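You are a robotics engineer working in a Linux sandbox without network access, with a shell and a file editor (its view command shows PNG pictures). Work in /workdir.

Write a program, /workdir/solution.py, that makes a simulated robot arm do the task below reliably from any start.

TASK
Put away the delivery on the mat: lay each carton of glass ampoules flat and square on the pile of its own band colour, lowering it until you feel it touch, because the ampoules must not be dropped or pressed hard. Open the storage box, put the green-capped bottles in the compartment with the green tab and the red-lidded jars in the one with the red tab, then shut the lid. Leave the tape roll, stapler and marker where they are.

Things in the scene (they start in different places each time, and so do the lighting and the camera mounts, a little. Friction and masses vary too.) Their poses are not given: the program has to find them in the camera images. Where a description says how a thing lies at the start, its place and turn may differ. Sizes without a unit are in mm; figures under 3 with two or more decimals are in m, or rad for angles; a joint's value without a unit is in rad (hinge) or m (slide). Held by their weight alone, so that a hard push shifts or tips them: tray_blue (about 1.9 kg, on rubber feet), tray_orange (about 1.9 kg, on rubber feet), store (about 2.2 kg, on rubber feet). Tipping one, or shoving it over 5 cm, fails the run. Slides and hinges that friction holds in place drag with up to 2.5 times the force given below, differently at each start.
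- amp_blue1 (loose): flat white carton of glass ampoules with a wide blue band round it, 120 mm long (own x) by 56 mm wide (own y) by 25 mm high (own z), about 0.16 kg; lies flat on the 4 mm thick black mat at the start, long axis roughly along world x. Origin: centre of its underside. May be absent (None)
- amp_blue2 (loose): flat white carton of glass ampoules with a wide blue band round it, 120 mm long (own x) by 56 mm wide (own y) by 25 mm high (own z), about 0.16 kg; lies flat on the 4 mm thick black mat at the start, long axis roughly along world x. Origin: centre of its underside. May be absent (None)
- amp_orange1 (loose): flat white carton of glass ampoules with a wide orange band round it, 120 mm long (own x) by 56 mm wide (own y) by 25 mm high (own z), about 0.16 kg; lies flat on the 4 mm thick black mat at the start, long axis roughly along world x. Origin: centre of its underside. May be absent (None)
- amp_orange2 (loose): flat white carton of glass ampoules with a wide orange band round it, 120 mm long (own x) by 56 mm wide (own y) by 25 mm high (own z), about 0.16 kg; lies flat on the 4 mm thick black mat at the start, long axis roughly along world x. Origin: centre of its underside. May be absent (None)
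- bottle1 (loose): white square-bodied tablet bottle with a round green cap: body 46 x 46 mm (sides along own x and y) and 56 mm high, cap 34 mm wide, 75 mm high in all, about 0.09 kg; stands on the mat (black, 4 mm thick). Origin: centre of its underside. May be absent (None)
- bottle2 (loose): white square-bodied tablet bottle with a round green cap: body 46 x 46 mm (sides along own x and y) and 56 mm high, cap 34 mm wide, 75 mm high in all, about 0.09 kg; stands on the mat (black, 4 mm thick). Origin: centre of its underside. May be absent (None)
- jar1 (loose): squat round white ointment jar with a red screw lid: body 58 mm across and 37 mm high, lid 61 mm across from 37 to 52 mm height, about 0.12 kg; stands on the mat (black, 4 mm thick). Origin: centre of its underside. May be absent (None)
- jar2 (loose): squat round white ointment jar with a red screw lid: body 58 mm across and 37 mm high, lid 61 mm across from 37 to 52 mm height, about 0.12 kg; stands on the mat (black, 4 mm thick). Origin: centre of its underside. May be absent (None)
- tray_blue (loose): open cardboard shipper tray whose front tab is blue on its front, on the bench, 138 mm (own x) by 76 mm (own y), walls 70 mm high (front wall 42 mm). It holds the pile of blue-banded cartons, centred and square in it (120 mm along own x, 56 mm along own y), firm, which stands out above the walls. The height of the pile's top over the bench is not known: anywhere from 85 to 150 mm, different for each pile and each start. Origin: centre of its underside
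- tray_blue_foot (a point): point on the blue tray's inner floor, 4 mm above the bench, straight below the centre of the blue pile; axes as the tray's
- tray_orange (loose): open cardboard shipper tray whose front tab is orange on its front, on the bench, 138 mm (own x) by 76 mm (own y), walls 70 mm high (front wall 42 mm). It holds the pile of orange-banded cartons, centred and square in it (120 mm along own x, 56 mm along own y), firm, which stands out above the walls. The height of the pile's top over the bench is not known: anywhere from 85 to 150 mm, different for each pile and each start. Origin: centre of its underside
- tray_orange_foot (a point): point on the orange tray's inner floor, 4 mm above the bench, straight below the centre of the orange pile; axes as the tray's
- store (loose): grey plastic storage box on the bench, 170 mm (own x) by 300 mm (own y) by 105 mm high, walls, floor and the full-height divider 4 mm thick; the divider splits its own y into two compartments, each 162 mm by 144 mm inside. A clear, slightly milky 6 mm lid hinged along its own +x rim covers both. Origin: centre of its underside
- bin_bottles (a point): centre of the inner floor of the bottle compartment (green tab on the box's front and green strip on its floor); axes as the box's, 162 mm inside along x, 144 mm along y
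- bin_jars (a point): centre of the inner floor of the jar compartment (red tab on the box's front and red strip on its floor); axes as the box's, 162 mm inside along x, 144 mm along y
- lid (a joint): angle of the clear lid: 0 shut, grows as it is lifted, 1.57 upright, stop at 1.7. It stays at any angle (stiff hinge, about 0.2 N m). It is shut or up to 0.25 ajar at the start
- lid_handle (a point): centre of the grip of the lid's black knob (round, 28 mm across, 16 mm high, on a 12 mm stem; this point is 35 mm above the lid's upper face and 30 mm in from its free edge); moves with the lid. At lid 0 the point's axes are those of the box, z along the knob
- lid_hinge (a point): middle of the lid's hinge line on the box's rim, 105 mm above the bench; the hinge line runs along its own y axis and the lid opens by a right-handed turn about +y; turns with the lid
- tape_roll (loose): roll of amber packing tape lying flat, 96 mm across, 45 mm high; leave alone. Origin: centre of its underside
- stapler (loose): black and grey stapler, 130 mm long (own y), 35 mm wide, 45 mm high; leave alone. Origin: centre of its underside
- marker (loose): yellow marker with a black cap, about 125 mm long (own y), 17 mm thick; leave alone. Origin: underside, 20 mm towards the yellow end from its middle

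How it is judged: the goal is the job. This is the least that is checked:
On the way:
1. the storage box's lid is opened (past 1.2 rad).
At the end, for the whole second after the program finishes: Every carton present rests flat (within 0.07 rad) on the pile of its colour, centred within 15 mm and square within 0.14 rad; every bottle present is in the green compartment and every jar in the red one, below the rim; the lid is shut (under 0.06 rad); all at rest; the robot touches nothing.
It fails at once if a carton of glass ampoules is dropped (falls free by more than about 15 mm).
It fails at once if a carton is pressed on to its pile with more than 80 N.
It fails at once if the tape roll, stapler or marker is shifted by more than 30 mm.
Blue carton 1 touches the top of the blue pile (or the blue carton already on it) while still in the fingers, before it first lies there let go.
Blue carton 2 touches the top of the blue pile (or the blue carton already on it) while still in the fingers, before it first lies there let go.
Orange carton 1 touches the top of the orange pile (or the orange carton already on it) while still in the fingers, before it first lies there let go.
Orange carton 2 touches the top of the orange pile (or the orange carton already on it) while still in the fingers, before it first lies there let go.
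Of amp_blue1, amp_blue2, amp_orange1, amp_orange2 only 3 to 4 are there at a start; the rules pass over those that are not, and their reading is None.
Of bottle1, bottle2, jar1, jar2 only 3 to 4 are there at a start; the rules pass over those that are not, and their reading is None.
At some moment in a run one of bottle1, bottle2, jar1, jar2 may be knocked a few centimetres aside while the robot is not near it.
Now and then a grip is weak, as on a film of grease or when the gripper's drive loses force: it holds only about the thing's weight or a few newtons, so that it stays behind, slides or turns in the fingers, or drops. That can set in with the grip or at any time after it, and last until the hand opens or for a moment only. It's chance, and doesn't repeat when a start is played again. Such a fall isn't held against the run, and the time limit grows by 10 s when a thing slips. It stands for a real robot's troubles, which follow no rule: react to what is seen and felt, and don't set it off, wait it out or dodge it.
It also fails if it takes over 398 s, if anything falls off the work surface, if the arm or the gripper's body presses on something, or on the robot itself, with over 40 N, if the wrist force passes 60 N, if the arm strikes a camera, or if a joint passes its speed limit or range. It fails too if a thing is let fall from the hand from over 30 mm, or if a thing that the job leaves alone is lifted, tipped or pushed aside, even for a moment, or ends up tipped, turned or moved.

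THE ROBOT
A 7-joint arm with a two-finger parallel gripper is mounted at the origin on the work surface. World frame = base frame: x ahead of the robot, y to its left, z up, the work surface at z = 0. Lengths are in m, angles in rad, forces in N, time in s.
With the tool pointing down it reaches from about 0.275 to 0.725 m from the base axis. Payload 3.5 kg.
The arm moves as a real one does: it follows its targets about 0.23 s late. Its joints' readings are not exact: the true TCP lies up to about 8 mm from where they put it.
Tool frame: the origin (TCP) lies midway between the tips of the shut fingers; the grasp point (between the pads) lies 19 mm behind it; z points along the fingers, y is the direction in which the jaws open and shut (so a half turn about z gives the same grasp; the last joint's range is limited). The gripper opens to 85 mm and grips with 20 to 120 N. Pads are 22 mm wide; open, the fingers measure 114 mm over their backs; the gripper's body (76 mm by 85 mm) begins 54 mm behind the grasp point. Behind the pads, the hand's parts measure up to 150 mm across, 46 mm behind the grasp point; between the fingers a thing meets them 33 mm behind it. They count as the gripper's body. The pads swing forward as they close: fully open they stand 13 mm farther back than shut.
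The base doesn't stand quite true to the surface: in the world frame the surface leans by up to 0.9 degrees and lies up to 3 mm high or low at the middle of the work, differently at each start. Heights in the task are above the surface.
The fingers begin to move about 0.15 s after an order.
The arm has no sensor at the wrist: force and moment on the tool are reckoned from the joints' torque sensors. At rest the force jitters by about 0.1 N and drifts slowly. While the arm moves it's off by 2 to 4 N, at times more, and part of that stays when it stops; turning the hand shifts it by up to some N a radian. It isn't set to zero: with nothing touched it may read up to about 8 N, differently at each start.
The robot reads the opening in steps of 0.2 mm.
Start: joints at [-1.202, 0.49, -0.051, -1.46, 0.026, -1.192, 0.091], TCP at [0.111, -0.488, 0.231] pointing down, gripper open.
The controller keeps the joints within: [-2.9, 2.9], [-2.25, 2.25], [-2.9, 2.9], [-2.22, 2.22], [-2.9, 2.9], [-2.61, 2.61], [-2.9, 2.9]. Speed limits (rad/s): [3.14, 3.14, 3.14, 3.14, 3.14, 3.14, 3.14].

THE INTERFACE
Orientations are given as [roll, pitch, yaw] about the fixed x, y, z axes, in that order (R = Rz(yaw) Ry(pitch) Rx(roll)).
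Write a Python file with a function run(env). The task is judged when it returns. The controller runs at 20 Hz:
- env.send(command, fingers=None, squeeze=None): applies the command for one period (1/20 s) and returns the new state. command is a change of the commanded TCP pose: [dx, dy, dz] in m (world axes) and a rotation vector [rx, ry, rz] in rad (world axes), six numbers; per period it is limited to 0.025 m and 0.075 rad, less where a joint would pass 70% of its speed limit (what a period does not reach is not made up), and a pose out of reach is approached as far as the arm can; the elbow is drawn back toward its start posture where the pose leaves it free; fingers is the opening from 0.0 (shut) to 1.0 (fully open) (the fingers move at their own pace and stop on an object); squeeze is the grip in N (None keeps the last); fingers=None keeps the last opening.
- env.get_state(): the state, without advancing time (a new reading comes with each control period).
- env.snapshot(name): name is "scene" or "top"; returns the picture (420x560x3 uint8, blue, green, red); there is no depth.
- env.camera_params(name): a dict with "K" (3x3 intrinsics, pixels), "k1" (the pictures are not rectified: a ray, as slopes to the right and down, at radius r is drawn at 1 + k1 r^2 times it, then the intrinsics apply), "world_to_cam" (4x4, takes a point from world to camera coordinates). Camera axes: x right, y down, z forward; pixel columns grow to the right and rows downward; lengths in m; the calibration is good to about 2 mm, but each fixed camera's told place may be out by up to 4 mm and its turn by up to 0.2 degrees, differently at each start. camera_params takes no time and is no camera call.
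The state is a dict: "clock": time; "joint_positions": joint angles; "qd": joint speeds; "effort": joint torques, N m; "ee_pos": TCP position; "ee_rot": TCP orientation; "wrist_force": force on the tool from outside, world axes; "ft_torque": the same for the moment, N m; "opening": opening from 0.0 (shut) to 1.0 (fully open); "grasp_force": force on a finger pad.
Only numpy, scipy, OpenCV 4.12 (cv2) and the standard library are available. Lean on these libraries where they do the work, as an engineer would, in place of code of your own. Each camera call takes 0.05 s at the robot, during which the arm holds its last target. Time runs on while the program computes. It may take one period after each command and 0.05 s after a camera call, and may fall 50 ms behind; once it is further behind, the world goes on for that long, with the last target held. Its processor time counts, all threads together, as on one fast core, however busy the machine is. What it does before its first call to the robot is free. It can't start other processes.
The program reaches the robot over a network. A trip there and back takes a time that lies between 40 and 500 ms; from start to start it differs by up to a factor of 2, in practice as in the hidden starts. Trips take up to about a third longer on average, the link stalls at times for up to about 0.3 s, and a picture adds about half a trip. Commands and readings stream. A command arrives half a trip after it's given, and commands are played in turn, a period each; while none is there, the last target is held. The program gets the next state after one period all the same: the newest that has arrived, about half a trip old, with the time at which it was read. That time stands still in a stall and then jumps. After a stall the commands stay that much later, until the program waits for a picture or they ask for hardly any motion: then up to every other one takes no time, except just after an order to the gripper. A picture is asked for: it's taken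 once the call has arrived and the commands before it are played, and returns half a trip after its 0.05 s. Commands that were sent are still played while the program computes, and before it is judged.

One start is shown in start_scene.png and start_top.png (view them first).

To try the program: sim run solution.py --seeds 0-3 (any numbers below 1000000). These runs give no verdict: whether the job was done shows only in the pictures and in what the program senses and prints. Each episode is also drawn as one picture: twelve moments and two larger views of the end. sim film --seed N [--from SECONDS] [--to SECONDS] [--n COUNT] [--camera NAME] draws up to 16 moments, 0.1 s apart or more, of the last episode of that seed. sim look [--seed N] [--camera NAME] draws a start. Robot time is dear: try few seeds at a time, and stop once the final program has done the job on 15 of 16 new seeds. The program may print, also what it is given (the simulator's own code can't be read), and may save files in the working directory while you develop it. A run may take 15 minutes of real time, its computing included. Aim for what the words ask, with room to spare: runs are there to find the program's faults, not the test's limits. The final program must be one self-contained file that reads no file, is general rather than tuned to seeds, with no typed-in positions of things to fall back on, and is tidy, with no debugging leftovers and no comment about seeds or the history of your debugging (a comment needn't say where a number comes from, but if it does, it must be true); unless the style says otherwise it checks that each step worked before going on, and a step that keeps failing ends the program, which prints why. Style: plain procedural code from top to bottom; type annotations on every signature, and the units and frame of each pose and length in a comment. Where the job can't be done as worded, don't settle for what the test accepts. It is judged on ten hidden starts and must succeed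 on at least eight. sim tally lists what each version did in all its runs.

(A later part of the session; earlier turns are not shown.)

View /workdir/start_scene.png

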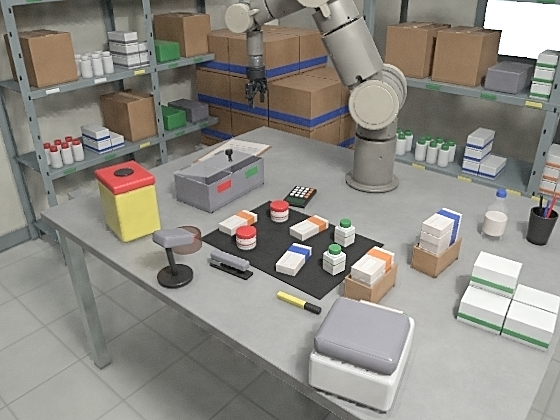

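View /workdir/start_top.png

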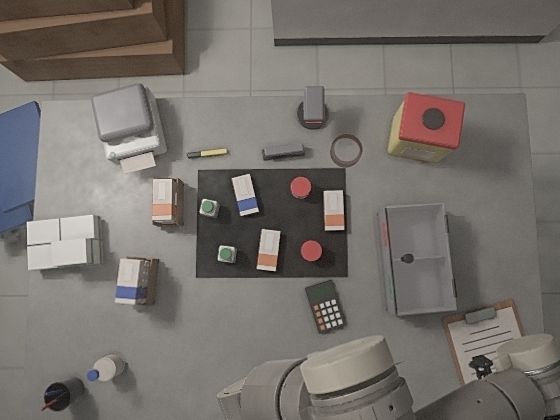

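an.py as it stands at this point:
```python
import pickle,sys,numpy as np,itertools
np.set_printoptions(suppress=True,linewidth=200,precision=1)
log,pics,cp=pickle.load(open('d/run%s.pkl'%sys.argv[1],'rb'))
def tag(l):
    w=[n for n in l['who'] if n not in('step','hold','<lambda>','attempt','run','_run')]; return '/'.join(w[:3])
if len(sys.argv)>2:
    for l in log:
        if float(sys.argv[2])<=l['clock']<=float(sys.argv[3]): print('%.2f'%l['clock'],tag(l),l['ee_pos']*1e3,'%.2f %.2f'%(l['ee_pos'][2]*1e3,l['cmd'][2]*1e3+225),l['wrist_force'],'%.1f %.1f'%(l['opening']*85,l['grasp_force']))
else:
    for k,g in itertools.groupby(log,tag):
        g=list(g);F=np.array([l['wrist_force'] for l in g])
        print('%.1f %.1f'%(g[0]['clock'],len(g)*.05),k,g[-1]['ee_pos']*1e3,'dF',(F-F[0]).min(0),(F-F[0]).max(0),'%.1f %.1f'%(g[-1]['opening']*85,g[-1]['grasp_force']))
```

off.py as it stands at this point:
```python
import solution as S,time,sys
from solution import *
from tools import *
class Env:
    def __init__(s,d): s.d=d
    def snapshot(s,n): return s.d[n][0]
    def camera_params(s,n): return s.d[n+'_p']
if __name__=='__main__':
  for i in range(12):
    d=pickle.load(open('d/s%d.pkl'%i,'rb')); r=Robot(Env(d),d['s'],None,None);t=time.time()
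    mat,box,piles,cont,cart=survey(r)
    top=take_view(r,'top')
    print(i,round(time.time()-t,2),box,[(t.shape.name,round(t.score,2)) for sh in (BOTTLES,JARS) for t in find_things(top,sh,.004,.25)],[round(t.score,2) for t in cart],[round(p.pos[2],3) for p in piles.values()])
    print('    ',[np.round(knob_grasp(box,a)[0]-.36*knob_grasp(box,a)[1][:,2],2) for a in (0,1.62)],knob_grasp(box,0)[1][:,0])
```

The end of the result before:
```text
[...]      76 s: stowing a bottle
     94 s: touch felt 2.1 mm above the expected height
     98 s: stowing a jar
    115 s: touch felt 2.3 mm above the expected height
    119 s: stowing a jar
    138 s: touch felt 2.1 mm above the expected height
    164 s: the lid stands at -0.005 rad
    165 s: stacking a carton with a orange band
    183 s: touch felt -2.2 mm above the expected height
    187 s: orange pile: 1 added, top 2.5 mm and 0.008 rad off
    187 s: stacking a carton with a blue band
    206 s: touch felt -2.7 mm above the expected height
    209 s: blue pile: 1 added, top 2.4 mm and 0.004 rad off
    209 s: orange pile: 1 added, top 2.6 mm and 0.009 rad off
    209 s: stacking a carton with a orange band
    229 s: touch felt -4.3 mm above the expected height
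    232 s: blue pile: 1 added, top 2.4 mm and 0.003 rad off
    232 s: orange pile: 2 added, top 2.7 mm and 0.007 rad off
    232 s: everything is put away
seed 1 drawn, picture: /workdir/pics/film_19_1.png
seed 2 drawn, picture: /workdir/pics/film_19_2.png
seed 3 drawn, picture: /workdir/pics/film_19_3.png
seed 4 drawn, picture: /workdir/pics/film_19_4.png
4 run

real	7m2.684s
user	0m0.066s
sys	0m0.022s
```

```bash
cd /workdir; python3 an.py 2 | awk '$1>155 && $1<222'; python3 an.py 2 211 213.5; echo; python3 an.py 1 73 76;echo; python3 an.py 1 85.5 89 | awk 'NR%2'; python3 an.py 4 | head -14
```

```bash
cd /workdir; python3 - <<'E'
import pickle,numpy as np,cv2
from off import project,View
a=[]
for s in (1,2,3,4):
  log,pics,cp=pickle.load(open('d/run%d.pkl'%s,'rb'))
  for p in pics:
    if p[-1]=='sight_hand':
        v=View(p[0],None,cp[p[0]]['K'],cp[p[0]]['k1'],cp[p[0]]['world_to_cam']);u=project(v,p[2]['ee_pos'])
        a.append(cv2.warpAffine(p[1],np.array([[8,0,200-8*u[0]],[0,8,200-8*u[1]]]),(400,400),flags=cv2.INTER_CUBIC))
cv2.imwrite('d/a.png',np.vstack([np.hstack(a[:4]),np.hstack(a[4:8])]))
E
sim film --seed 1 --from 73.5 --to 90 --n 12
```

View /workdir/d/a.png

```text
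156.2 0.1 order_fingers/pick/stack [124.9 432.1 325.4] dF [0. 0. 0.] [0. 0. 0.] 67.2 0.0
156.3 3.0 follow/move/arrive [617.5 105.  155.5] dF [-3.2 -3.1 -2.8] [1.8 3.3 2.2] 79.9 0.0
159.3 0.7 settle/arrive/pick [623.7 108.1  69.1] dF [-3.2 -0.6 -3.6] [0.  1.4 0. ] 79.9 0.0
160.4 0.9 follow/move/arrive [623.7 108.7  42.3] dF [-2.1 -1.7 -1.7] [0.2 0.2 1.5] 79.9 0.0
161.3 0.6 settle/arrive/pick [624.1 109.3  11.8] dF [-2.2  0.   0. ] [0.  1.6 1.7] 79.9 0.0
161.8 0.1 order_fingers/grip/pick [624.2 109.3  11.7] dF [0. 0. 0.] [0. 0. 0.] 79.9 0.0
161.9 0.7 grip/pick/stack [623.9 109.4  10.2] dF [-1.6 -3.5 -2.7] [ 2.5  0.8 10.2] 55.2 27.2
162.6 2.5 follow/move/arrive [402.1 364.6 164.5] dF [-2.6 -2.7 -3.2] [2.2 0.7 3.2] 55.2 26.9
165.1 0.6 settle/arrive/deliver [357.5 416.5 164.1] dF [-2.4 -0.4 -0.9] [0.6 1.5 0.8] 55.2 26.9
165.7 0.4 follow/move/arrive [357.3 417.  164.2] dF [-1.6 -0.8 -0.5] [0.  1.3 0.7] 55.2 26.9
166.0 0.6 settle/arrive/set_down [357.2 417.7 143.2] dF [-0.8 -1.2 -1.8] [2.4 2.2 2.4] 55.2 26.9
166.6 10.7 feel_down/set_down/deliver [357.7 418.6 112.2] dF [-2.2 -3.6 -2.3] [ 2.   3.4 13.4] 55.2 31.1
177.2 0.1 order_fingers/open_fingers/withdraw [357.7 418.6 112.2] dF [0. 0. 0.] [0. 0. 0.] 55.2 31.1
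177.3 0.5 open_fingers/withdraw/set_down [357.2 417.5 111.3] dF [ -0.1  -2.2 -10.6] [1.9 0.1 0. ] 66.9 0.0
177.7 0.6 follow/move/withdraw [356.1 416.6 122.6] dF [-1.5 -1.9 -3. ] [1.9 1.2 0.1] 67.2 0.0
178.3 1.8 follow/move/look [200.4 427.3 328.2] dF [-0.4 -1.3 -1.9] [3.8 2.  2. ] 67.2 0.0
180.1 0.2 look/stack_cartons [148.6 430.9 328. ] dF [-2.   0.  -0.1] [0.  1.7 1.8] 67.2 0.0
182.0 0.1 order_fingers/pick/stack [124.9 431.9 325.2] dF [0. 0. 0.] [0. 0. 0.] 67.2 0.0
182.1 3.3 follow/move/arrive [616.6 -28.1 174.3] dF [-4.3 -4.2 -0.2] [1.6 1.6 4.1] 79.9 0.0
185.3 0.8 settle/arrive/pick [618.5 -25.4  66.5] dF [-0.9 -0.5 -2.5] [2.6 1.9 1.9] 79.9 0.0
186.6 0.9 follow/move/arrive [618.4 -24.8  39.4] dF [-1.2  0.  -0.8] [1.6 4.  1.1] 79.9 0.0
187.5 0.5 settle/arrive/pick [618.7 -24.3   9.2] dF [-2.1  0.  -1.2] [0.  2.7 0.9] 79.9 0.0
188.0 0.1 order_fingers/grip/pick [618.8 -24.3   9. ] dF [0. 0. 0.] [0. 0. 0.] 79.9 0.0
188.1 0.7 grip/pick/stack [619.  -25.4   8.5] dF [-6.9 -3.1 -0.6] [ 0.6  1.  21.7] 55.2 28.3
188.8 2.6 follow/move/arrive [589.  352.6 172.5] dF [ -2.4  -1.5 -17. ] [6.8 3.8 7.6] 55.2 26.9
191.4 0.7 settle/arrive/deliver [584.7 413.1 174.2] dF [-1.2 -3.  -3.1] [2.6 0.2 0. ] 55.2 26.9
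192.0 0.2 follow/move/arrive [584.6 414.3 173.8] dF [-0.6  0.  -1.5] [0.  1.4 0. ] 55.2 26.9
192.3 0.6 settle/arrive/set_down [584.9 414.  162.6] dF [-0.8 -2.1 -1.1] [1.8 0.1 2.3] 55.2 26.9
192.8 6.6 feel_down/set_down/deliver [585.9 414.7 139.3] dF [-7.8 -3.8 -2.8] [ 0.4  0.1 13.6] 55.2 28.5
199.4 0.1 order_fingers/open_fingers/withdraw [585.9 414.7 139.3] dF [0. 0. 0.] [0. 0. 0.] 55.2 28.5
199.5 0.5 open_fingers/withdraw/set_down [585.4 414.7 137.7] dF [ -0.5  -0.2 -14.2] [8.8 4.1 0.3] 66.9 0.0
199.9 0.6 follow/move/withdraw [583.3 413.  145. ] dF [-0.2 -2.  -2.4] [2.7 1.1 1.3] 67.2 0.0
200.5 2.1 follow/move/look [194.9 418.9 329.7] dF [-2.7 -2.8 -2.3] [1.4 2.6 2.9] 67.2 0.0
202.7 0.2 look/stack_cartons [151.3 427.5 329.4] dF [-1.5  0.  -0.7] [0.  2.6 0.8] 67.2 0.0
204.4 0.1 order_fingers/pick/stack [124.9 432.1 325.4] dF [0. 0. 0.] [0. 0. 0.] 67.2 0.0
204.5 3.2 follow/move/arrive [ 465.1 -112.1  153.6] dF [-4.3 -2.  -1.4] [0.9 2.9 2.9] 79.9 0.0
207.7 0.8 settle/arrive/pick [ 463.9 -110.8   63.2] dF [-0.6 -1.5 -0.5] [2.9 1.8 1.9] 79.9 0.0
208.9 0.9 follow/move/arrive [ 463.8 -110.5   34.8] dF [-0.7 -1.5 -2.1] [2.6 1.5 1.5] 79.9 0.0
209.8 0.5 settle/arrive/pick [ 463.9 -109.9    6.1] dF [-3.7 -2.7 -0.3] [0.7 0.3 1.8] 79.9 0.0
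210.3 0.1 order_fingers/grip/pick [ 464.1 -109.8    5.7] dF [0. 0. 0.] [0. 0. 0.] 79.9 0.0
210.3 0.8 grip/pick/stack [ 464.3 -111.1    5.3] dF [-2.5 -2.7 -1.3] [ 2.4  0.7 16.3] 55.2 27.4
211.1 2.5 follow/move/arrive [ 462.5 -111.9  139.9] dF [ -1.6  -1.  -24.6] [6.1 3.3 8.3] 55.2 26.9
213.6 0.6 settle/arrive/deliver [ 461.5 -113.3  179.1] dF [-1.6 -1.8  0. ] [1.3 0.2 3.6] 55.2 26.9
214.2 1.7 follow/move/arrive [ 463.8 -110.7   55.3] dF [-0.8 -2.6 -1.3] [3.9 1.4 2.1] 55.2 26.9
215.8 0.5 settle/arrive/set_down [ 463.9 -110.2   26.2] dF [ 0.  -1.5 -1.5] [3.6 0.5 0.4] 55.2 26.9
216.3 5.7 feel_down/set_down/deliver [ 463.7 -109.8    5.3] dF [-10.1  -1.5  -1.3] [ 1.9  5.6 31.7] 55.2 30.3
211.02 grip/pick/stack [ 464.3 -111.1    5.3] 5.31 -1.45 [-2.6 -1.  16. ] 55.2 27.4
211.07 follow/move/arrive [ 464.3 -111.1    5.3] 5.31 -0.18 [-3.  -0.7 17.5] 55.2 27.5
211.12 follow/move/arrive [ 464.3 -111.1    5.3] 5.31 3.60 [-3.3 -0.3 18.9] 55.2 27.7
211.16 follow/move/arrive [ 464.3 -111.1    5.3] 5.30 9.77 [-3.4 -0.2 20.1] 55.2 27.8
211.22 follow/move/arrive [ 464.3 -111.1    5.3] 5.29 18.16 [-3.9  0.3 22. ] 55.2 28.0
211.26 follow/move/arrive [ 464.3 -111.1    5.3] 5.28 28.52 [-4.1  0.3 23.1] 55.2 28.1
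211.32 follow/move/arrive [ 464.3 -111.1    5.3] 5.27 40.55 [-4.4  0.5 24.7] 55.2 28.3
211.37 follow/move/arrive [ 464.3 -111.1    5.3] 5.27 53.91 [-4.6  0.7 25.9] 55.2 28.4
211.41 follow/move/arrive [ 464.3 -111.1    5.3] 5.29 68.20 [-3.7  0.4 22.1] 55.2 28.1
211.46 follow/move/arrive [ 464.3 -111.1    5.3] 5.34 83.00 [-1.  -1.6  9.4] 55.2 26.7
211.52 follow/move/arrive [ 463.7 -110.3    5.6] 5.59 97.90 [ 3.   0.7 -5.9] 55.2 26.9
211.57 follow/move/arrive [ 462.1 -108.8    7.3] 7.34 97.90 [-2.   2.  -5.2] 55.2 26.9
211.62 follow/move/arrive [ 460.9 -108.4   11.7] 11.74 83.00 [ 0.6  1.1 -6.5] 55.2 26.9
211.67 follow/move/arrive [ 459.9 -109.    18.5] 18.49 68.20 [-0.9  2.3 -6.1] 55.2 26.9
211.72 follow/move/arrive [ 460.3 -109.7   27.4] 27.42 53.91 [-0.6 -0.1 -6.3] 55.2 26.9
211.77 follow/move/arrive [ 460.8 -109.9   37.7] 37.70 40.55 [-1.6  1.  -5.4] 55.2 26.9
211.82 follow/move/arrive [ 461.1 -110.    49.2] 49.22 28.52 [ 1.  -0.2 -4.9] 55.2 26.9
211.87 follow/move/arrive [ 461.4 -110.2   61.9] 61.87 18.16 [-0.9  0.6 -6.3] 55.2 26.9
211.91 follow/move/arrive [ 462.  -110.5   72.7] 72.74 9.77 [-0.9  2.  -2.4] 55.2 26.9
211.97 follow/move/arrive [ 464.  -111.4   85.2] 85.15 3.60 [-0.6  1.5 -0.9] 55.2 27.0
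212.02 follow/move/arrive [ 465.6 -112.1   88.9] 88.93 -0.18 [ 1.  -0.2 -1. ] 55.2 27.0
212.06 follow/move/arrive [ 465.7 -112.4   86.7] 86.73 -1.45 [ 0.6  0.6 -1.9] 55.2 27.0
212.11 follow/move/arrive [ 466.4 -112.2   80.2] 80.25 -0.88 [-0.   1.6 -1.9] 55.2 27.0
212.17 follow/move/arrive [ 465.7 -111.2   68.1] 68.07 0.82 [ 0.2  1.2 -2.4] 55.2 27.0
212.22 follow/move/arrive [ 464.5 -110.4   56.5] 56.47 3.64 [ 0.6 -0.5 -3.2] 55.2 26.9
212.25 follow/move/arrive [ 464.1 -110.2   49. ] 49.02 7.53 [-1.2  1.2 -3.6] 55.2 26.9
212.32 follow/move/arrive [ 463.4 -109.9   35. ] 34.99 12.44 [ 0.1  2.5 -4.1] 55.2 26.9
212.36 follow/move/arrive [ 463.1 -109.8   27.4] 27.40 18.31 [ 0.1  0.1 -3.7] 55.2 26.9
212.41 follow/move/arrive [ 462.8 -109.6   19.7] 19.74 25.07 [-0.3  1.5 -4.1] 55.2 26.9
212.47 follow/move/arrive [ 462.4 -109.5   13.2] 13.19 32.62 [-1.4  0.  -5.6] 55.2 26.9
212.50 follow/move/arrive [ 462.2 -109.5   10.8] 10.80 40.86 [-1.1  0.5 -4.9] 55.2 26.9
212.57 follow/move/arrive [ 462.6 -109.6    8.9] 8.86 49.70 [ 1.3  0.5 -3.8] 55.2 26.9
212.58 follow/move/arrive [ 462.7 -109.7    8.9] 8.87 59.01 [ 1.2  0.6 -3.3] 55.2 26.9
212.62 follow/move/arrive [ 463.1 -109.9    9.3] 9.34 68.68 [ 0.2  0.1 -2.7] 55.2 26.9
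212.69 follow/move/arrive [ 463.3 -109.4   10.8] 10.79 78.57 [-0.7 -0.1 -5.2] 55.2 26.9
212.75 follow/move/arrive [ 462.2 -109.    14.3] 14.35 88.55 [ 1.   1.4 -5.2] 55.2 26.9
212.80 follow/move/arrive [ 461.5 -109.3   18.9] 18.86 98.51 [-0.5  0.6 -5.3] 55.2 26.9
212.85 follow/move/arrive [ 461.7 -109.9   24.7] 24.68 108.30 [-0.7  1.  -5.2] 55.2 26.9
212.92 follow/move/arrive [ 462.7 -110.3   34. ] 33.96 117.81 [-0.9 -0.1 -3.9] 55.2 26.9
212.97 follow/move/arrive [ 463.1 -110.4   41.5] 41.52 126.90 [ 0.8 -0.4 -5.3] 55.2 26.9
213.02 follow/move/arrive [ 463.1 -110.4   49.5] 49.52 135.46 [-1. -0. -3.] 55.2 26.9
213.07 follow/move/arrive [ 463.  -110.5   58.1] 58.05 143.37 [ 0.6 -0.1 -7. ] 55.2 26.9
213.11 follow/move/arrive [ 463.  -110.6   65.5] 65.52 150.54 [-0.8  0.9 -5. ] 55.2 26.9
213.16 follow/move/arrive [ 462.9 -110.8   74.8] 74.84 156.87 [-0.   0.7 -6.5] 55.2 26.9
213.18 follow/move/arrive [ 462.9 -110.9   79.6] 79.60 162.28 [-1.5  0.2 -5.3] 55.2 26.9
213.27 follow/move/arrive [ 462.9 -111.1   95.7] 95.73 166.69 [-1.3  1.4 -4.9] 55.2 26.9
213.28 follow/move/arrive [ 462.9 -111.2   97.3] 97.34 170.05 [-1.1  2.6 -4.7] 55.2 26.9
213.32 follow/move/arrive [ 462.8 -111.3  107. ] 106.98 172.32 [-0.3  1.  -3.5] 55.2 26.9
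213.42 follow/move/arrive [ 462.7 -111.6  124.1] 124.11 173.46 [ 0.4  1.4 -7. ] 55.2 26.9
213.46 follow/move/arrive [ 462.6 -111.8  131.5] 131.49 173.61 [-2.4 -0.1 -7. ] 55.2 26.9

73.04 follow/move/arrive [463.2  79.2 103.9] 103.95 61.23 [ 0.5 -1.6 -0.6] 58.0 0.0
73.08 follow/move/arrive [463.1  79.2 100. ] 99.97 60.17 [1.2 0.9 0.2] 58.0 0.0
73.11 follow/move/arrive [463.   79.2  97.6] 97.59 59.76 [1.3 1.8 1.8] 58.0 0.0
73.20 follow/move/arrive [462.8  79.2  89.2] 89.22 59.76 [-0.4  0.2 -1. ] 58.0 0.0
73.21 settle/arrive/pick [462.8  79.2  88.5] 88.49 59.76 [ 0.7  0.1 -0.9] 58.0 0.0
73.26 settle/arrive/pick [462.7  79.2  84.3] 84.34 59.76 [ 1.9  0.9 -0.9] 58.0 0.0
73.35 settle/arrive/pick [462.6  79.2  77.6] 77.65 59.76 [ 1.2  1.2 -0.3] 58.0 0.0
73.39 settle/arrive/pick [462.6  79.2  75.1] 75.09 59.76 [ 1.3  1.7 -1. ] 58.0 0.0
73.44 settle/arrive/pick [462.5  79.2  72.5] 72.48 59.76 [ 1.8  2.4 -0.4] 58.0 0.0
73.47 settle/arrive/pick [462.5  79.2  71.1] 71.05 59.76 [ 1.7  1.4 -1.2] 58.0 0.0
73.55 settle/arrive/pick [462.5  79.2  68.7] 68.73 59.76 [ 0.7  0.4 -1.2] 58.0 0.0
73.60 settle/arrive/pick [462.4  79.2  67.8] 67.78 59.76 [ 1.8  2.7 -0.5] 58.0 0.0
73.65 settle/arrive/pick [462.2  79.1  67.2] 67.15 59.76 [ 1.7  2.2 -0.3] 58.0 0.0
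73.69 order_fingers/grip/pick [462.   79.   66.8] 66.77 59.76 [ 3.   1.1 -1. ] 58.0 0.0
73.69 grip/pick/stow [462.   79.   66.8] 66.77 59.76 [ 3.   1.1 -1. ] 58.0 0.0
73.69 grip/pick/stow [462.   79.   66.8] 66.77 59.76 [ 3.   1.1 -1. ] 58.0 0.0
73.83 grip/pick/stow [461.2  78.8  66. ] 65.98 59.76 [ 1.9  0.3 -1. ] 58.0 0.0
73.90 grip/pick/stow [461.7  78.9  66. ] 66.03 59.76 [ 1.9  0.8 -0.5] 58.0 0.0
73.95 grip/pick/stow [462.1  79.   66.1] 66.08 59.76 [ 2.2  0.4 -0.1] 58.0 0.0
74.00 grip/pick/stow [462.3  79.1  66.1] 66.08 59.76 [2.4 1.2 0.3] 58.0 0.0
74.05 grip/pick/stow [462.4  79.1  66.1] 66.07 59.76 [1.9 1.5 0.1] 58.0 0.0
74.10 grip/pick/stow [462.5  79.1  66. ] 66.04 59.76 [ 2.1  1.5 -0.3] 58.0 0.0
74.14 grip/pick/stow [462.6  79.2  66. ] 66.03 59.76 [ 2.1  1.3 -0.6] 56.6 0.0
74.19 grip/pick/stow [462.7  79.2  66. ] 66.03 59.76 [ 1.4  1.2 -0.2] 49.7 0.0
74.22 grip/pick/stow [462.8  79.2  66. ] 66.03 59.76 [ 1.6  1.2 -0. ] 44.9 0.0
74.27 grip/pick/stow [462.8  79.2  66. ] 66.03 59.76 [ 2.  -0.2  1.9] 38.6 1.2
74.32 grip/pick/stow [462.9  78.8  66.2] 66.16 59.76 [ 0.7 -0.6  3.9] 32.9 25.7
74.38 grip/pick/stow [462.9  78.8  66.2] 66.17 59.76 [1.  0.6 4. ] 32.9 25.5
74.42 grip/pick/stow [462.8  78.9  66.2] 66.21 59.76 [1.4 0.3 2.2] 32.9 25.4
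74.50 grip/pick/stow [462.8  79.   66.1] 66.10 59.76 [ 2.1  1.9 -1.2] 32.6 25.1
74.53 follow/move/arrive [462.9  79.3  66. ] 66.01 61.03 [ 2.2  0.6 -0.3] 32.6 25.3
74.60 follow/move/arrive [462.8  79.5  65.9] 65.93 64.78 [ 1.2  0.7 -1.5] 33.6 5.0
74.63 follow/move/arrive [462.7  79.5  65.9] 65.91 70.87 [ 1.4  1.2 -1. ] 33.6 4.6
74.67 follow/move/arrive [462.7  79.5  65.9] 65.94 79.05 [ 1.3  0.9 -1.2] 33.6 4.5
74.75 follow/move/arrive [462.7  79.4  66. ] 65.97 88.96 [ 0.9  0.8 -0.6] 33.6 4.2
74.80 follow/move/arrive [462.6  79.3  66. ] 65.99 100.21 [ 0.9  1.  -0.6] 33.6 4.2
74.83 follow/move/arrive [462.6  79.3  66. ] 65.99 112.32 [ 1.1  0.9 -0.5] 33.6 4.2
74.88 follow/move/arrive [462.6  79.3  66. ] 66.01 124.81 [ 1.3  1.1 -0.5] 33.6 4.2
74.92 follow/move/arrive [462.6  79.3  66. ] 66.02 137.15 [ 1.2  1.2 -0.2] 33.6 4.2
75.00 follow/move/arrive [462.2  79.1  66.4] 66.36 148.83 [ 0.8  1.5 -0.4] 33.6 4.1
75.05 follow/move/arrive [461.6  79.   67. ] 67.01 159.38 [ 2.1  0.8 -0.9] 33.6 4.0
75.10 follow/move/arrive [460.7  78.8  69.2] 69.18 168.34 [ 1.4  1.7 -4.3] 33.6 3.6
75.15 follow/move/arrive [460.7  78.7  73.9] 73.90 175.36 [ 1.1  2.  -3.6] 33.6 2.5
75.19 follow/move/arrive [461.   78.7  79.5] 79.47 180.14 [ 2.7 -0.1 -2.2] 33.3 1.9
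75.24 follow/move/arrive [461.6  78.7  87.7] 87.70 182.49 [ 0.2  1.1 -2.1] 27.1 0.0
75.29 follow/move/arrive [462.   78.9  97.1] 97.07 182.71 [ 1.6  0.9 -0.9] 19.2 0.0
75.35 follow/move/look [462.3  79.2 109.2] 109.18 182.71 [ 1.9  2.4 -0.5] 9.8 0.0
75.38 follow/move/look [462.5  79.4 116.6] 116.55 183.17 [1.2 2.2 0.3] 4.6 0.0
75.42 follow/move/look [462.7  79.5 126. ] 126.02 185.95 [ 1.9 -0.8 -0.5] 0.2 0.0
75.48 follow/move/look [463.3  79.5 139.3] 139.33 191.14 [0.7 0.8 0.6] 0.0 0.0
75.53 follow/move/look [463.6  79.4 150.2] 150.22 198.56 [ 1.8 -0.5 -0.4] 0.0 0.0
75.58 follow/move/look [463.7  79.  160.1] 160.15 207.91 [2.7 1.8 1.7] 0.0 0.0
75.63 follow/move/look [463.6  78.1 168.7] 168.72 218.85 [ 1.7  2.4 -1.8] 0.0 0.0
75.68 follow/move/look [463.1  75.9 175.6] 175.60 230.96 [ 2.   1.6 -1.2] 0.0 0.0
75.75 follow/move/look [462.   70.5 181.8] 181.80 243.78 [0.9 3.6 0.4] 0.0 0.0
75.80 follow/move/look [460.9  66.5 184.4] 184.38 256.81 [ 1.1  2.5 -2.1] 0.0 0.0
75.83 follow/move/look [460.1  64.6 185.5] 185.46 269.58 [0.1 1.6 0.3] 0.0 0.0
75.90 follow/move/look [458.9  62.3 187.6] 187.58 281.58 [ 3.  -0.6 -0.2] 0.0 0.0
75.95 follow/move/look [458.3  61.5 190.3] 190.28 292.38 [ 3.6 -0.3 -1.6] 0.0 0.0
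76.00 follow/move/look [458.2  61.  194.7] 194.66 301.55 [-0.   0.2 -2.5] 0.0 0.0

85.51 follow/move/arrive [464.4  81.7 109.6] 109.60 62.91 [ 2.4  1.4 -0.5] 58.0 0.0
85.61 follow/move/arrive [464.2  81.7 100. ] 99.99 60.17 [ 0.8  0.2 -0.4] 58.0 0.0
85.72 follow/move/arrive [464.   81.7  90. ] 90.00 59.76 [1.2 1.7 0.9] 58.0 0.0
85.82 settle/arrive/pick [463.8  81.7  81.8] 81.79 59.76 [ 0.7 -0.5  0.2] 58.0 0.0
85.92 settle/arrive/pick [463.7  81.7  74.6] 74.64 59.76 [1.2 2.5 0. ] 58.0 0.0
86.03 settle/arrive/pick [463.6  81.7  70.1] 70.14 59.76 [0.7 0.2 0.4] 58.0 0.0
86.10 settle/arrive/pick [463.7  81.7  68.2] 68.23 59.76 [0.8 0.5 1. ] 58.0 0.0
86.22 order_fingers/grip/pick [463.5  81.6  66.9] 66.87 59.76 [0.5 1.8 1.2] 58.0 0.0
86.32 grip/pick/stow [463.1  81.5  66.4] 66.36 59.76 [0.9 2.  0.3] 58.0 0.0
86.42 grip/pick/stow [462.5  81.3  65.9] 65.89 59.76 [-0.1  1.6  0.5] 58.0 0.0
86.50 grip/pick/stow [462.8  81.4  65.8] 65.85 59.76 [-0.5  1.1 -0.3] 58.0 0.0
86.62 grip/pick/stow [463.5  81.6  66. ] 66.01 59.76 [-0.3 -0.1 -1.5] 55.7 0.0
86.70 grip/pick/stow [463.7  81.7  66. ] 66.00 59.76 [-0.3  0.1 -1.1] 43.7 0.0
86.78 grip/pick/stow [463.8  81.2  66.1] 66.13 59.76 [-0.1 -1.6  2.5] 32.9 25.7
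86.92 grip/pick/stow [463.9  81.3  66.2] 66.17 59.76 [-0.5 -1.1  1.6] 32.9 25.5
87.00 follow/move/arrive [464.   81.7  66. ] 66.00 61.03 [ 0.9 -0.6 -0.7] 32.6 25.2
87.12 follow/move/arrive [464.   82.1  65.9] 65.89 70.87 [ 0.8 -1.  -0.6] 33.6 3.3
87.21 follow/move/arrive [463.9  82.   66. ] 65.97 88.96 [ 0.4 -1.  -0.4] 33.6 3.0
87.32 follow/move/arrive [463.9  81.9  66. ] 66.02 112.32 [ 0.1 -0.8  0.1] 33.6 3.0
87.42 follow/move/arrive [463.5  81.7  66.3] 66.34 137.15 [ 0.9 -0.2  0.1] 33.6 2.9
87.53 follow/move/arrive [461.9  81.3  69.8] 69.79 159.37 [ 0.8  2.3 -3.9] 33.6 2.6
87.62 follow/move/arrive [462.3  81.4  82. ] 82.05 175.36 [ 2.8  1.8 -0.1] 32.9 0.0
87.72 follow/move/arrive [463.   81.8  98.7] 98.66 182.49 [ 1.   2.  -1.2] 18.5 0.0
87.81 follow/move/look [463.7  82.  118.4] 118.44 182.95 [ 1.1  1.2 -1.2] 3.8 0.0
87.92 follow/move/look [464.6  82.  143.1] 143.06 190.92 [-0.3  0.4  0.9] 0.0 0.0
88.02 follow/move/look [464.9  81.4 163.2] 163.20 207.69 [ 0.9  1.  -3.1] 0.0 0.0
88.12 follow/move/look [464.1  77.5 177.5] 177.52 230.75 [ 1.1  1.5 -0.4] 0.0 0.0
88.22 follow/move/look [462.7  72.6 184.5] 184.49 256.62 [ 2.1  1.2 -0.7] 0.0 0.0
88.33 follow/move/look [461.   70.4 190.2] 190.15 281.43 [ 2.2  1.5 -2.8] 0.0 0.0
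88.41 follow/move/look [460.9  69.5 199.1] 199.11 301.44 [ 1.9  0.5 -2.4] 0.0 0.0
88.53 follow/move/look [461.4  68.3 219.1] 219.10 313.67 [ 0.9  2.4 -0.9] 0.0 0.0
88.62 follow/move/look [462.   67.8 239.3] 239.31 316.58 [ 1.9  1.2 -2. ] 0.0 0.0
88.72 follow/move/look [462.8  68.  263.2] 263.24 316.62 [-0.5  1.8 -0.2] 0.0 0.0
88.82 follow/move/look [463.2  67.6 285.9] 285.89 316.67 [ 1.5  2.9 -1.3] 0.0 0.0
88.92 follow/move/look [461.4  64.2 305.1] 305.09 316.72 [0.8 0.8 1.1] 0.0 0.0
2.3 0.1 order_fingers/calibrate_height [ 111.  -484.4  229.1] dF [0. 0. 0.] [0. 0. 0.] 84.9 0.0
2.3 4.5 follow/move/arrive [524.6  66.3 230.7] dF [-1.9 -3.3 -2.6] [5.7 2.1 4.9] 0.0 0.0
6.8 1.5 settle/arrive/calibrate_height [521.6  65.6 106.4] dF [-1.5 -1.5 -2.9] [1.8 2.  1.5] 0.0 0.0
8.3 0.2 follow/move/arrive [521.5  65.6 106.4] dF [ 0.  -0.  -0.1] [0.2 0.1 0. ] 0.0 0.0
8.4 0.6 settle/arrive/calibrate_height [521.3  67.9 104.7] dF [-1.1 -4.  -0.2] [0.3 0.1 3.4] 0.0 0.0
9.0 0.9 follow/move/arrive [521.8  68.8  80.2] dF [-0.8 -1.9  0. ] [2.4 1.6 2. ] 0.0 0.0
9.9 0.7 settle/arrive/calibrate_height [520.1  68.5  20.3] dF [-1.9 -3.2 -1.1] [1.7 1.1 2.5] 0.0 0.0
10.6 4.8 feel_down/calibrate_height [520.3  68.5   8.8] dF [-4.3 -1.  -1.8] [ 2.8  1.3 22.7] 0.0 9.9
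15.4 1.2 follow/move/calibrate_height [524.3  69.1  77.2] dF [  0.   -3.3 -23.9] [6.4 0.2 0. ] 0.0 0.0
16.5 0.1 order_fingers/calibrate_height [523.5  68.8  69.9] dF [0. 0. 0.] [0. 0. 0.] 0.0 0.0
16.6 2.6 follow/move/arrive [523.9  68.6 192.9] dF [-3.1 -1.9 -3.3] [1.  2.4 3.1] 0.0 0.0
19.1 0.7 settle/arrive/calibrate_height [521.8  68.6 105.5] dF [-2.4 -2.4 -3.3] [0.  2.1 0. ] 0.0 0.0
19.9 0.9 follow/move/arrive [520.8  68.5  62.9] dF [-0.1 -1.3 -1.2] [3.2 1.5 0.9] 0.0 0.0
20.8 0.6 settle/arrive/calibrate_height [520.8  68.8  20.4] dF [-1.9 -1.2  0. ] [2.2 2.1 3.1] 0.0 0.0
Traceback (most recent call last):
  File "/workdir/an.py", line 12, in <module>
    print('%.1f %.1f'%(g[0]['clock'],len(g)*.05),k,g[-1]['ee_pos']*1e3,'dF',(F-F[0]).min(0),(F-F[0]).max(0),'%.1f %.1f'%(g[-1]['opening']*85,g[-1]['grasp_force']))
    ~~~~~^^^^^^^^^^^^^^^^^^^^^^^^^^^^^^^^^^^^^^^^^^^^^^^^^^^^^^^^^^^^^^^^^^^^^^^^^^^^^^^^^^^^^^^^^^^^^^^^^^^^^^^^^^^^^^^^^^^^^^^^^^^^^^^^^^^^^^^^^^^^^^^^^^^^^^^^^^
BrokenPipeError: [Errno 32] Broken pipe
```

```text
picture: /workdir/pics/part_0_1.png
```

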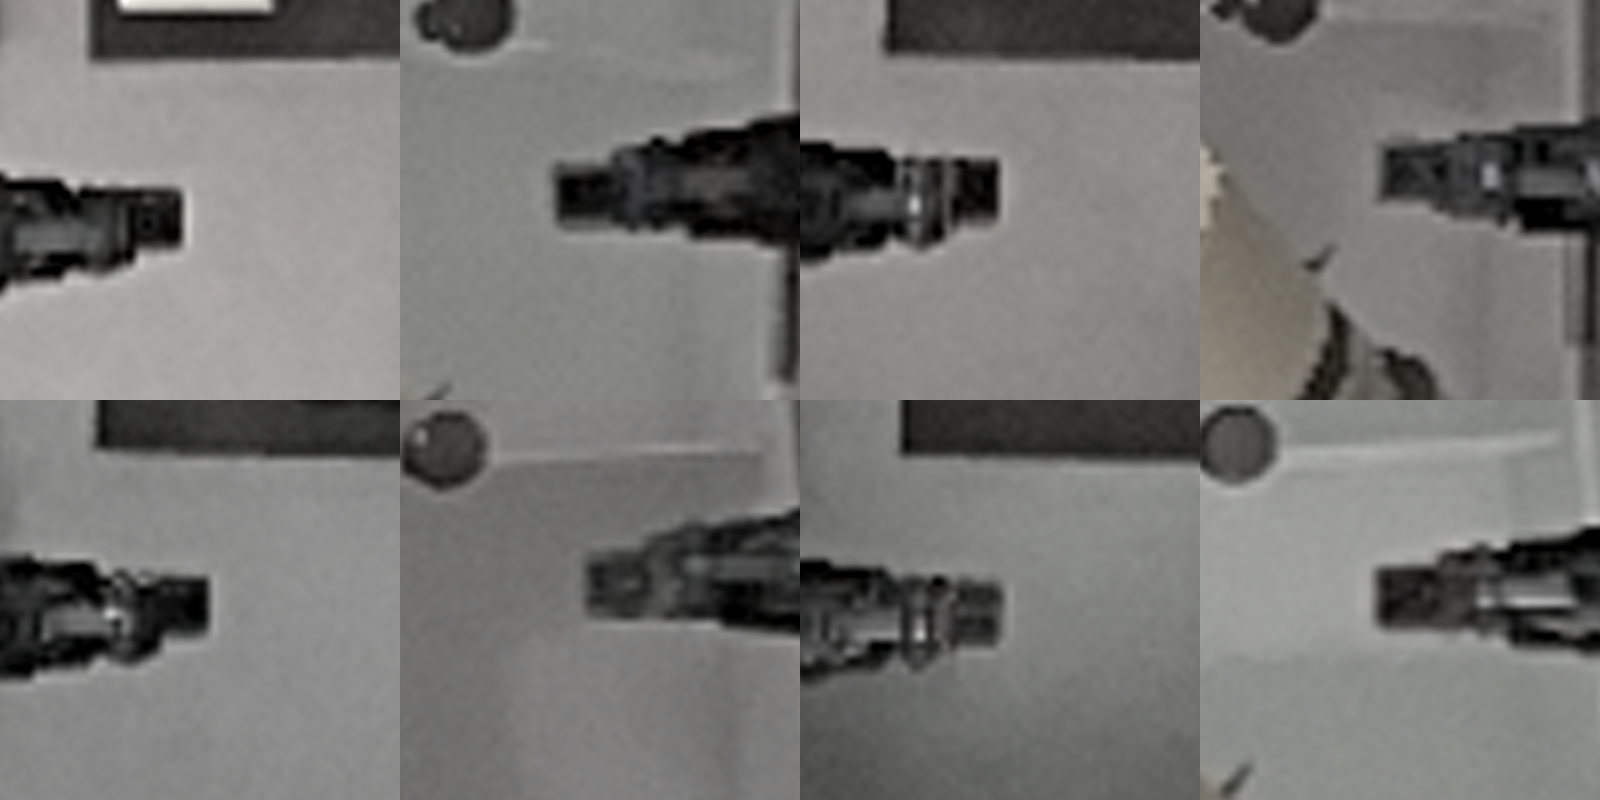

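```bash
cd /workdir; cat > pk.py <<'E'
import pickle,sys,numpy as np,itertools
np.set_printoptions(suppress=True,linewidth=200,precision=1)
for s in sys.argv[1:]:
    log,pics,cp=pickle.load(open('d/run%s.pkl'%s,'rb'))
    F0=np.median([l['wrist_force'] for l in log],axis=0); print('seed',s,F0)
    def tag(l):
        w=[n for n in l['who'] if n not in('step','hold','<lambda>','attempt','run','_run')]; return '/'.join(w[:3])
    for k,g in itertools.groupby(log,tag):
        g=list(g);F=np.array([l['wrist_force'] for l in g])-F0;n=np.linalg.norm(F,axis=1)
        if n.max()>20 and n.argmax()>2 or k.startswith('swing'): print('  %.1f'%g[n.argmax()]['clock'],k,F[n.argmax()])
E
python3 pk.py 1 2 3 4; cat > vv.py <<'E'
import sys,pickle
from off import *
def views(s):
    log,pics,cp=pickle.load(open('d/run%s.pkl'%s,'rb'))
    out=[]
    for p in pics:
        class E:
            def snapshot(s,n): return p[1]
            def camera_params(s,n): return cp[n]
        out.append((p[-1],p[2]['clock'],take_view(Robot(E(),None,None,None,cameras=p[3]),p[0]),p[1]))
    r=Robot(Env({'top':[pics[0][1]],'scene':[pics[1][1]],'top_p':cp['top'],'scene_p':cp['scene']}),pics[0][2],None,None)
    return out,survey(r)
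if __name__=='__main__':
  for s in sys.argv[1:]:
    V,(mat,box,piles,cont,cart)=views(s)
    top,sc=V[-2][2],V[-1][2]
    for c,p in piles.items():
        n,f=inspect_pile(p,sum(t.shape.colour==c for t in cart),top,sc); print(s,c,n,p.pos,np.round((f.pos-p.pos)*1e3,1),round(f.score,2))
E
python3 vv.py 0 1 2 3 4
```

```text
seed 1 [ 0.8  1.6 -0.6]
  16.1 feel_down/calibrate_height [-7.   1.3 19.4]
  31.9 swing_lid/set_lid [-3.2 -3.2  1. ]
  36.5 swing_lid/set_lid/main [  2.   -2.6 -11.9]
  162.2 swing_lid/set_lid [-4.5 -2.9 -1.1]
  166.7 swing_lid/set_lid/main [-6.  -1.9 16.2]
  173.9 feel_down/swing_lid/set_lid [-6.9 17.9 29.2]
  250.8 grip/pick/stack [-2.6  2.2 20.3]
  262.2 feel_down/set_down/deliver [-8.1  5.2 24.6]
  276.0 follow/move/arrive [-3.8  3.3 26.1]
seed 2 [-0.4  0.7 -2.4]
  15.7 feel_down/calibrate_height [-6.  3. 19.]
  31.9 swing_lid/set_lid [-1.1 -0.4  0.8]
  34.1 swing_lid/set_lid/main [ 9.6 -0.9 -3.3]
  62.0 feel_down/set_down/deliver [-2.6  5.2 23.5]
  62.4 open_fingers/withdraw/set_down [-3.   6.7 25.9]
  73.6 grip/pick/stow [-2.   0.3 23.1]
  104.3 open_fingers/withdraw/set_down [-3.3  5.1 19.9]
  113.5 swing_lid/set_lid [ 0.9  0.5 -1.4]
  117.4 swing_lid/set_lid/main [ 1.8 -5.4  7.9]
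  126.7 feel_down/swing_lid/set_lid [-3.3 19.2 26.3]
  151.2 feel_down/set_down/deliver [-6.2 -4.8 18.9]
  188.6 grip/pick/stack [-6.1 -0.7 22.6]
  189.1 follow/move/arrive [-6.7 -1.2 20.3]
  211.4 follow/move/arrive [-4.2  0.  28.2]
  221.7 feel_down/set_down/deliver [-10.2   5.4  30.5]
  222.3 open_fingers/withdraw/set_down [-10.4   4.8  30.4]
  235.1 follow/move/arrive [-2.7  0.1 23.4]
  245.3 feel_down/set_down/deliver [-9.5  4.2 23.8]
  258.9 follow/move/arrive [-4.3 -0.  23.1]
  269.8 feel_down/set_down/deliver [-10.9   5.   38.3]
  282.4 grip/pick/stack [-5.1 -0.4 24.1]
  282.9 follow/move/arrive [-4.1 -0.3 20.7]
seed 3 [-0.4  0.2  0.3]
  31.8 swing_lid/set_lid [ 0.8 -0.5  1. ]
  36.2 swing_lid/set_lid/main [  4.    1.3 -12.6]
  118.6 swing_lid/set_lid [ 1.7 -0.4  2.5]
  123.2 swing_lid/set_lid/main [-12.4  -0.6  17.3]
  130.4 feel_down/swing_lid/set_lid [-8.9 19.2 28. ]
seed 4 [ 0.2 -0.8 -0.5]
  15.2 feel_down/calibrate_height [-4.9  2.1 24.6]
  41.5 swing_lid/set_lid [-1.6 -0.4 -0.8]
  47.2 swing_lid/set_lid/main [ -3.8   3.1 -16.9]
  94.0 feel_down/set_down/deliver [-2.   5.7 19.2]
  147.7 swing_lid/set_lid [-2.6  2.7  0. ]
  152.2 swing_lid/set_lid/main [-6.5  3.3 19.2]
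  159.8 feel_down/swing_lid/set_lid [-9.5 21.2 27.9]
0 blue 2 [0.6098 0.3599 0.1421] [-0.6  0.2 50. ] 0.6
0 orange 1 [0.4302 0.3499 0.0999] [ 0.1 -0.7 25. ] 0.69
1 blue 2 [0.5895 0.3702 0.1284] [ 2.6  0.8 50. ] 0.6
1 orange 2 [0.4146 0.3605 0.1355] [-0.1 -0.7 50. ] 0.66
2 blue 2 [0.3607 0.422  0.0869] [-1.1  3.7 50. ] 0.59
2 orange 2 [0.5887 0.4188 0.1291] [-2.7  5.8 50. ] 0.65
3 blue 1 [0.592  0.3596 0.1112] [ 0.1  0.6 25. ] 0.6
3 orange 2 [0.3921 0.3797 0.1168] [ 1.1 -0.6 50. ] 0.67
4 blue 1 [0.5816 0.3454 0.1102] [ 1.9 -1.4 25. ] 0.59
4 orange 2 [0.421  0.35   0.1342] [ 1.7 -2.1 50. ] 0.61
```

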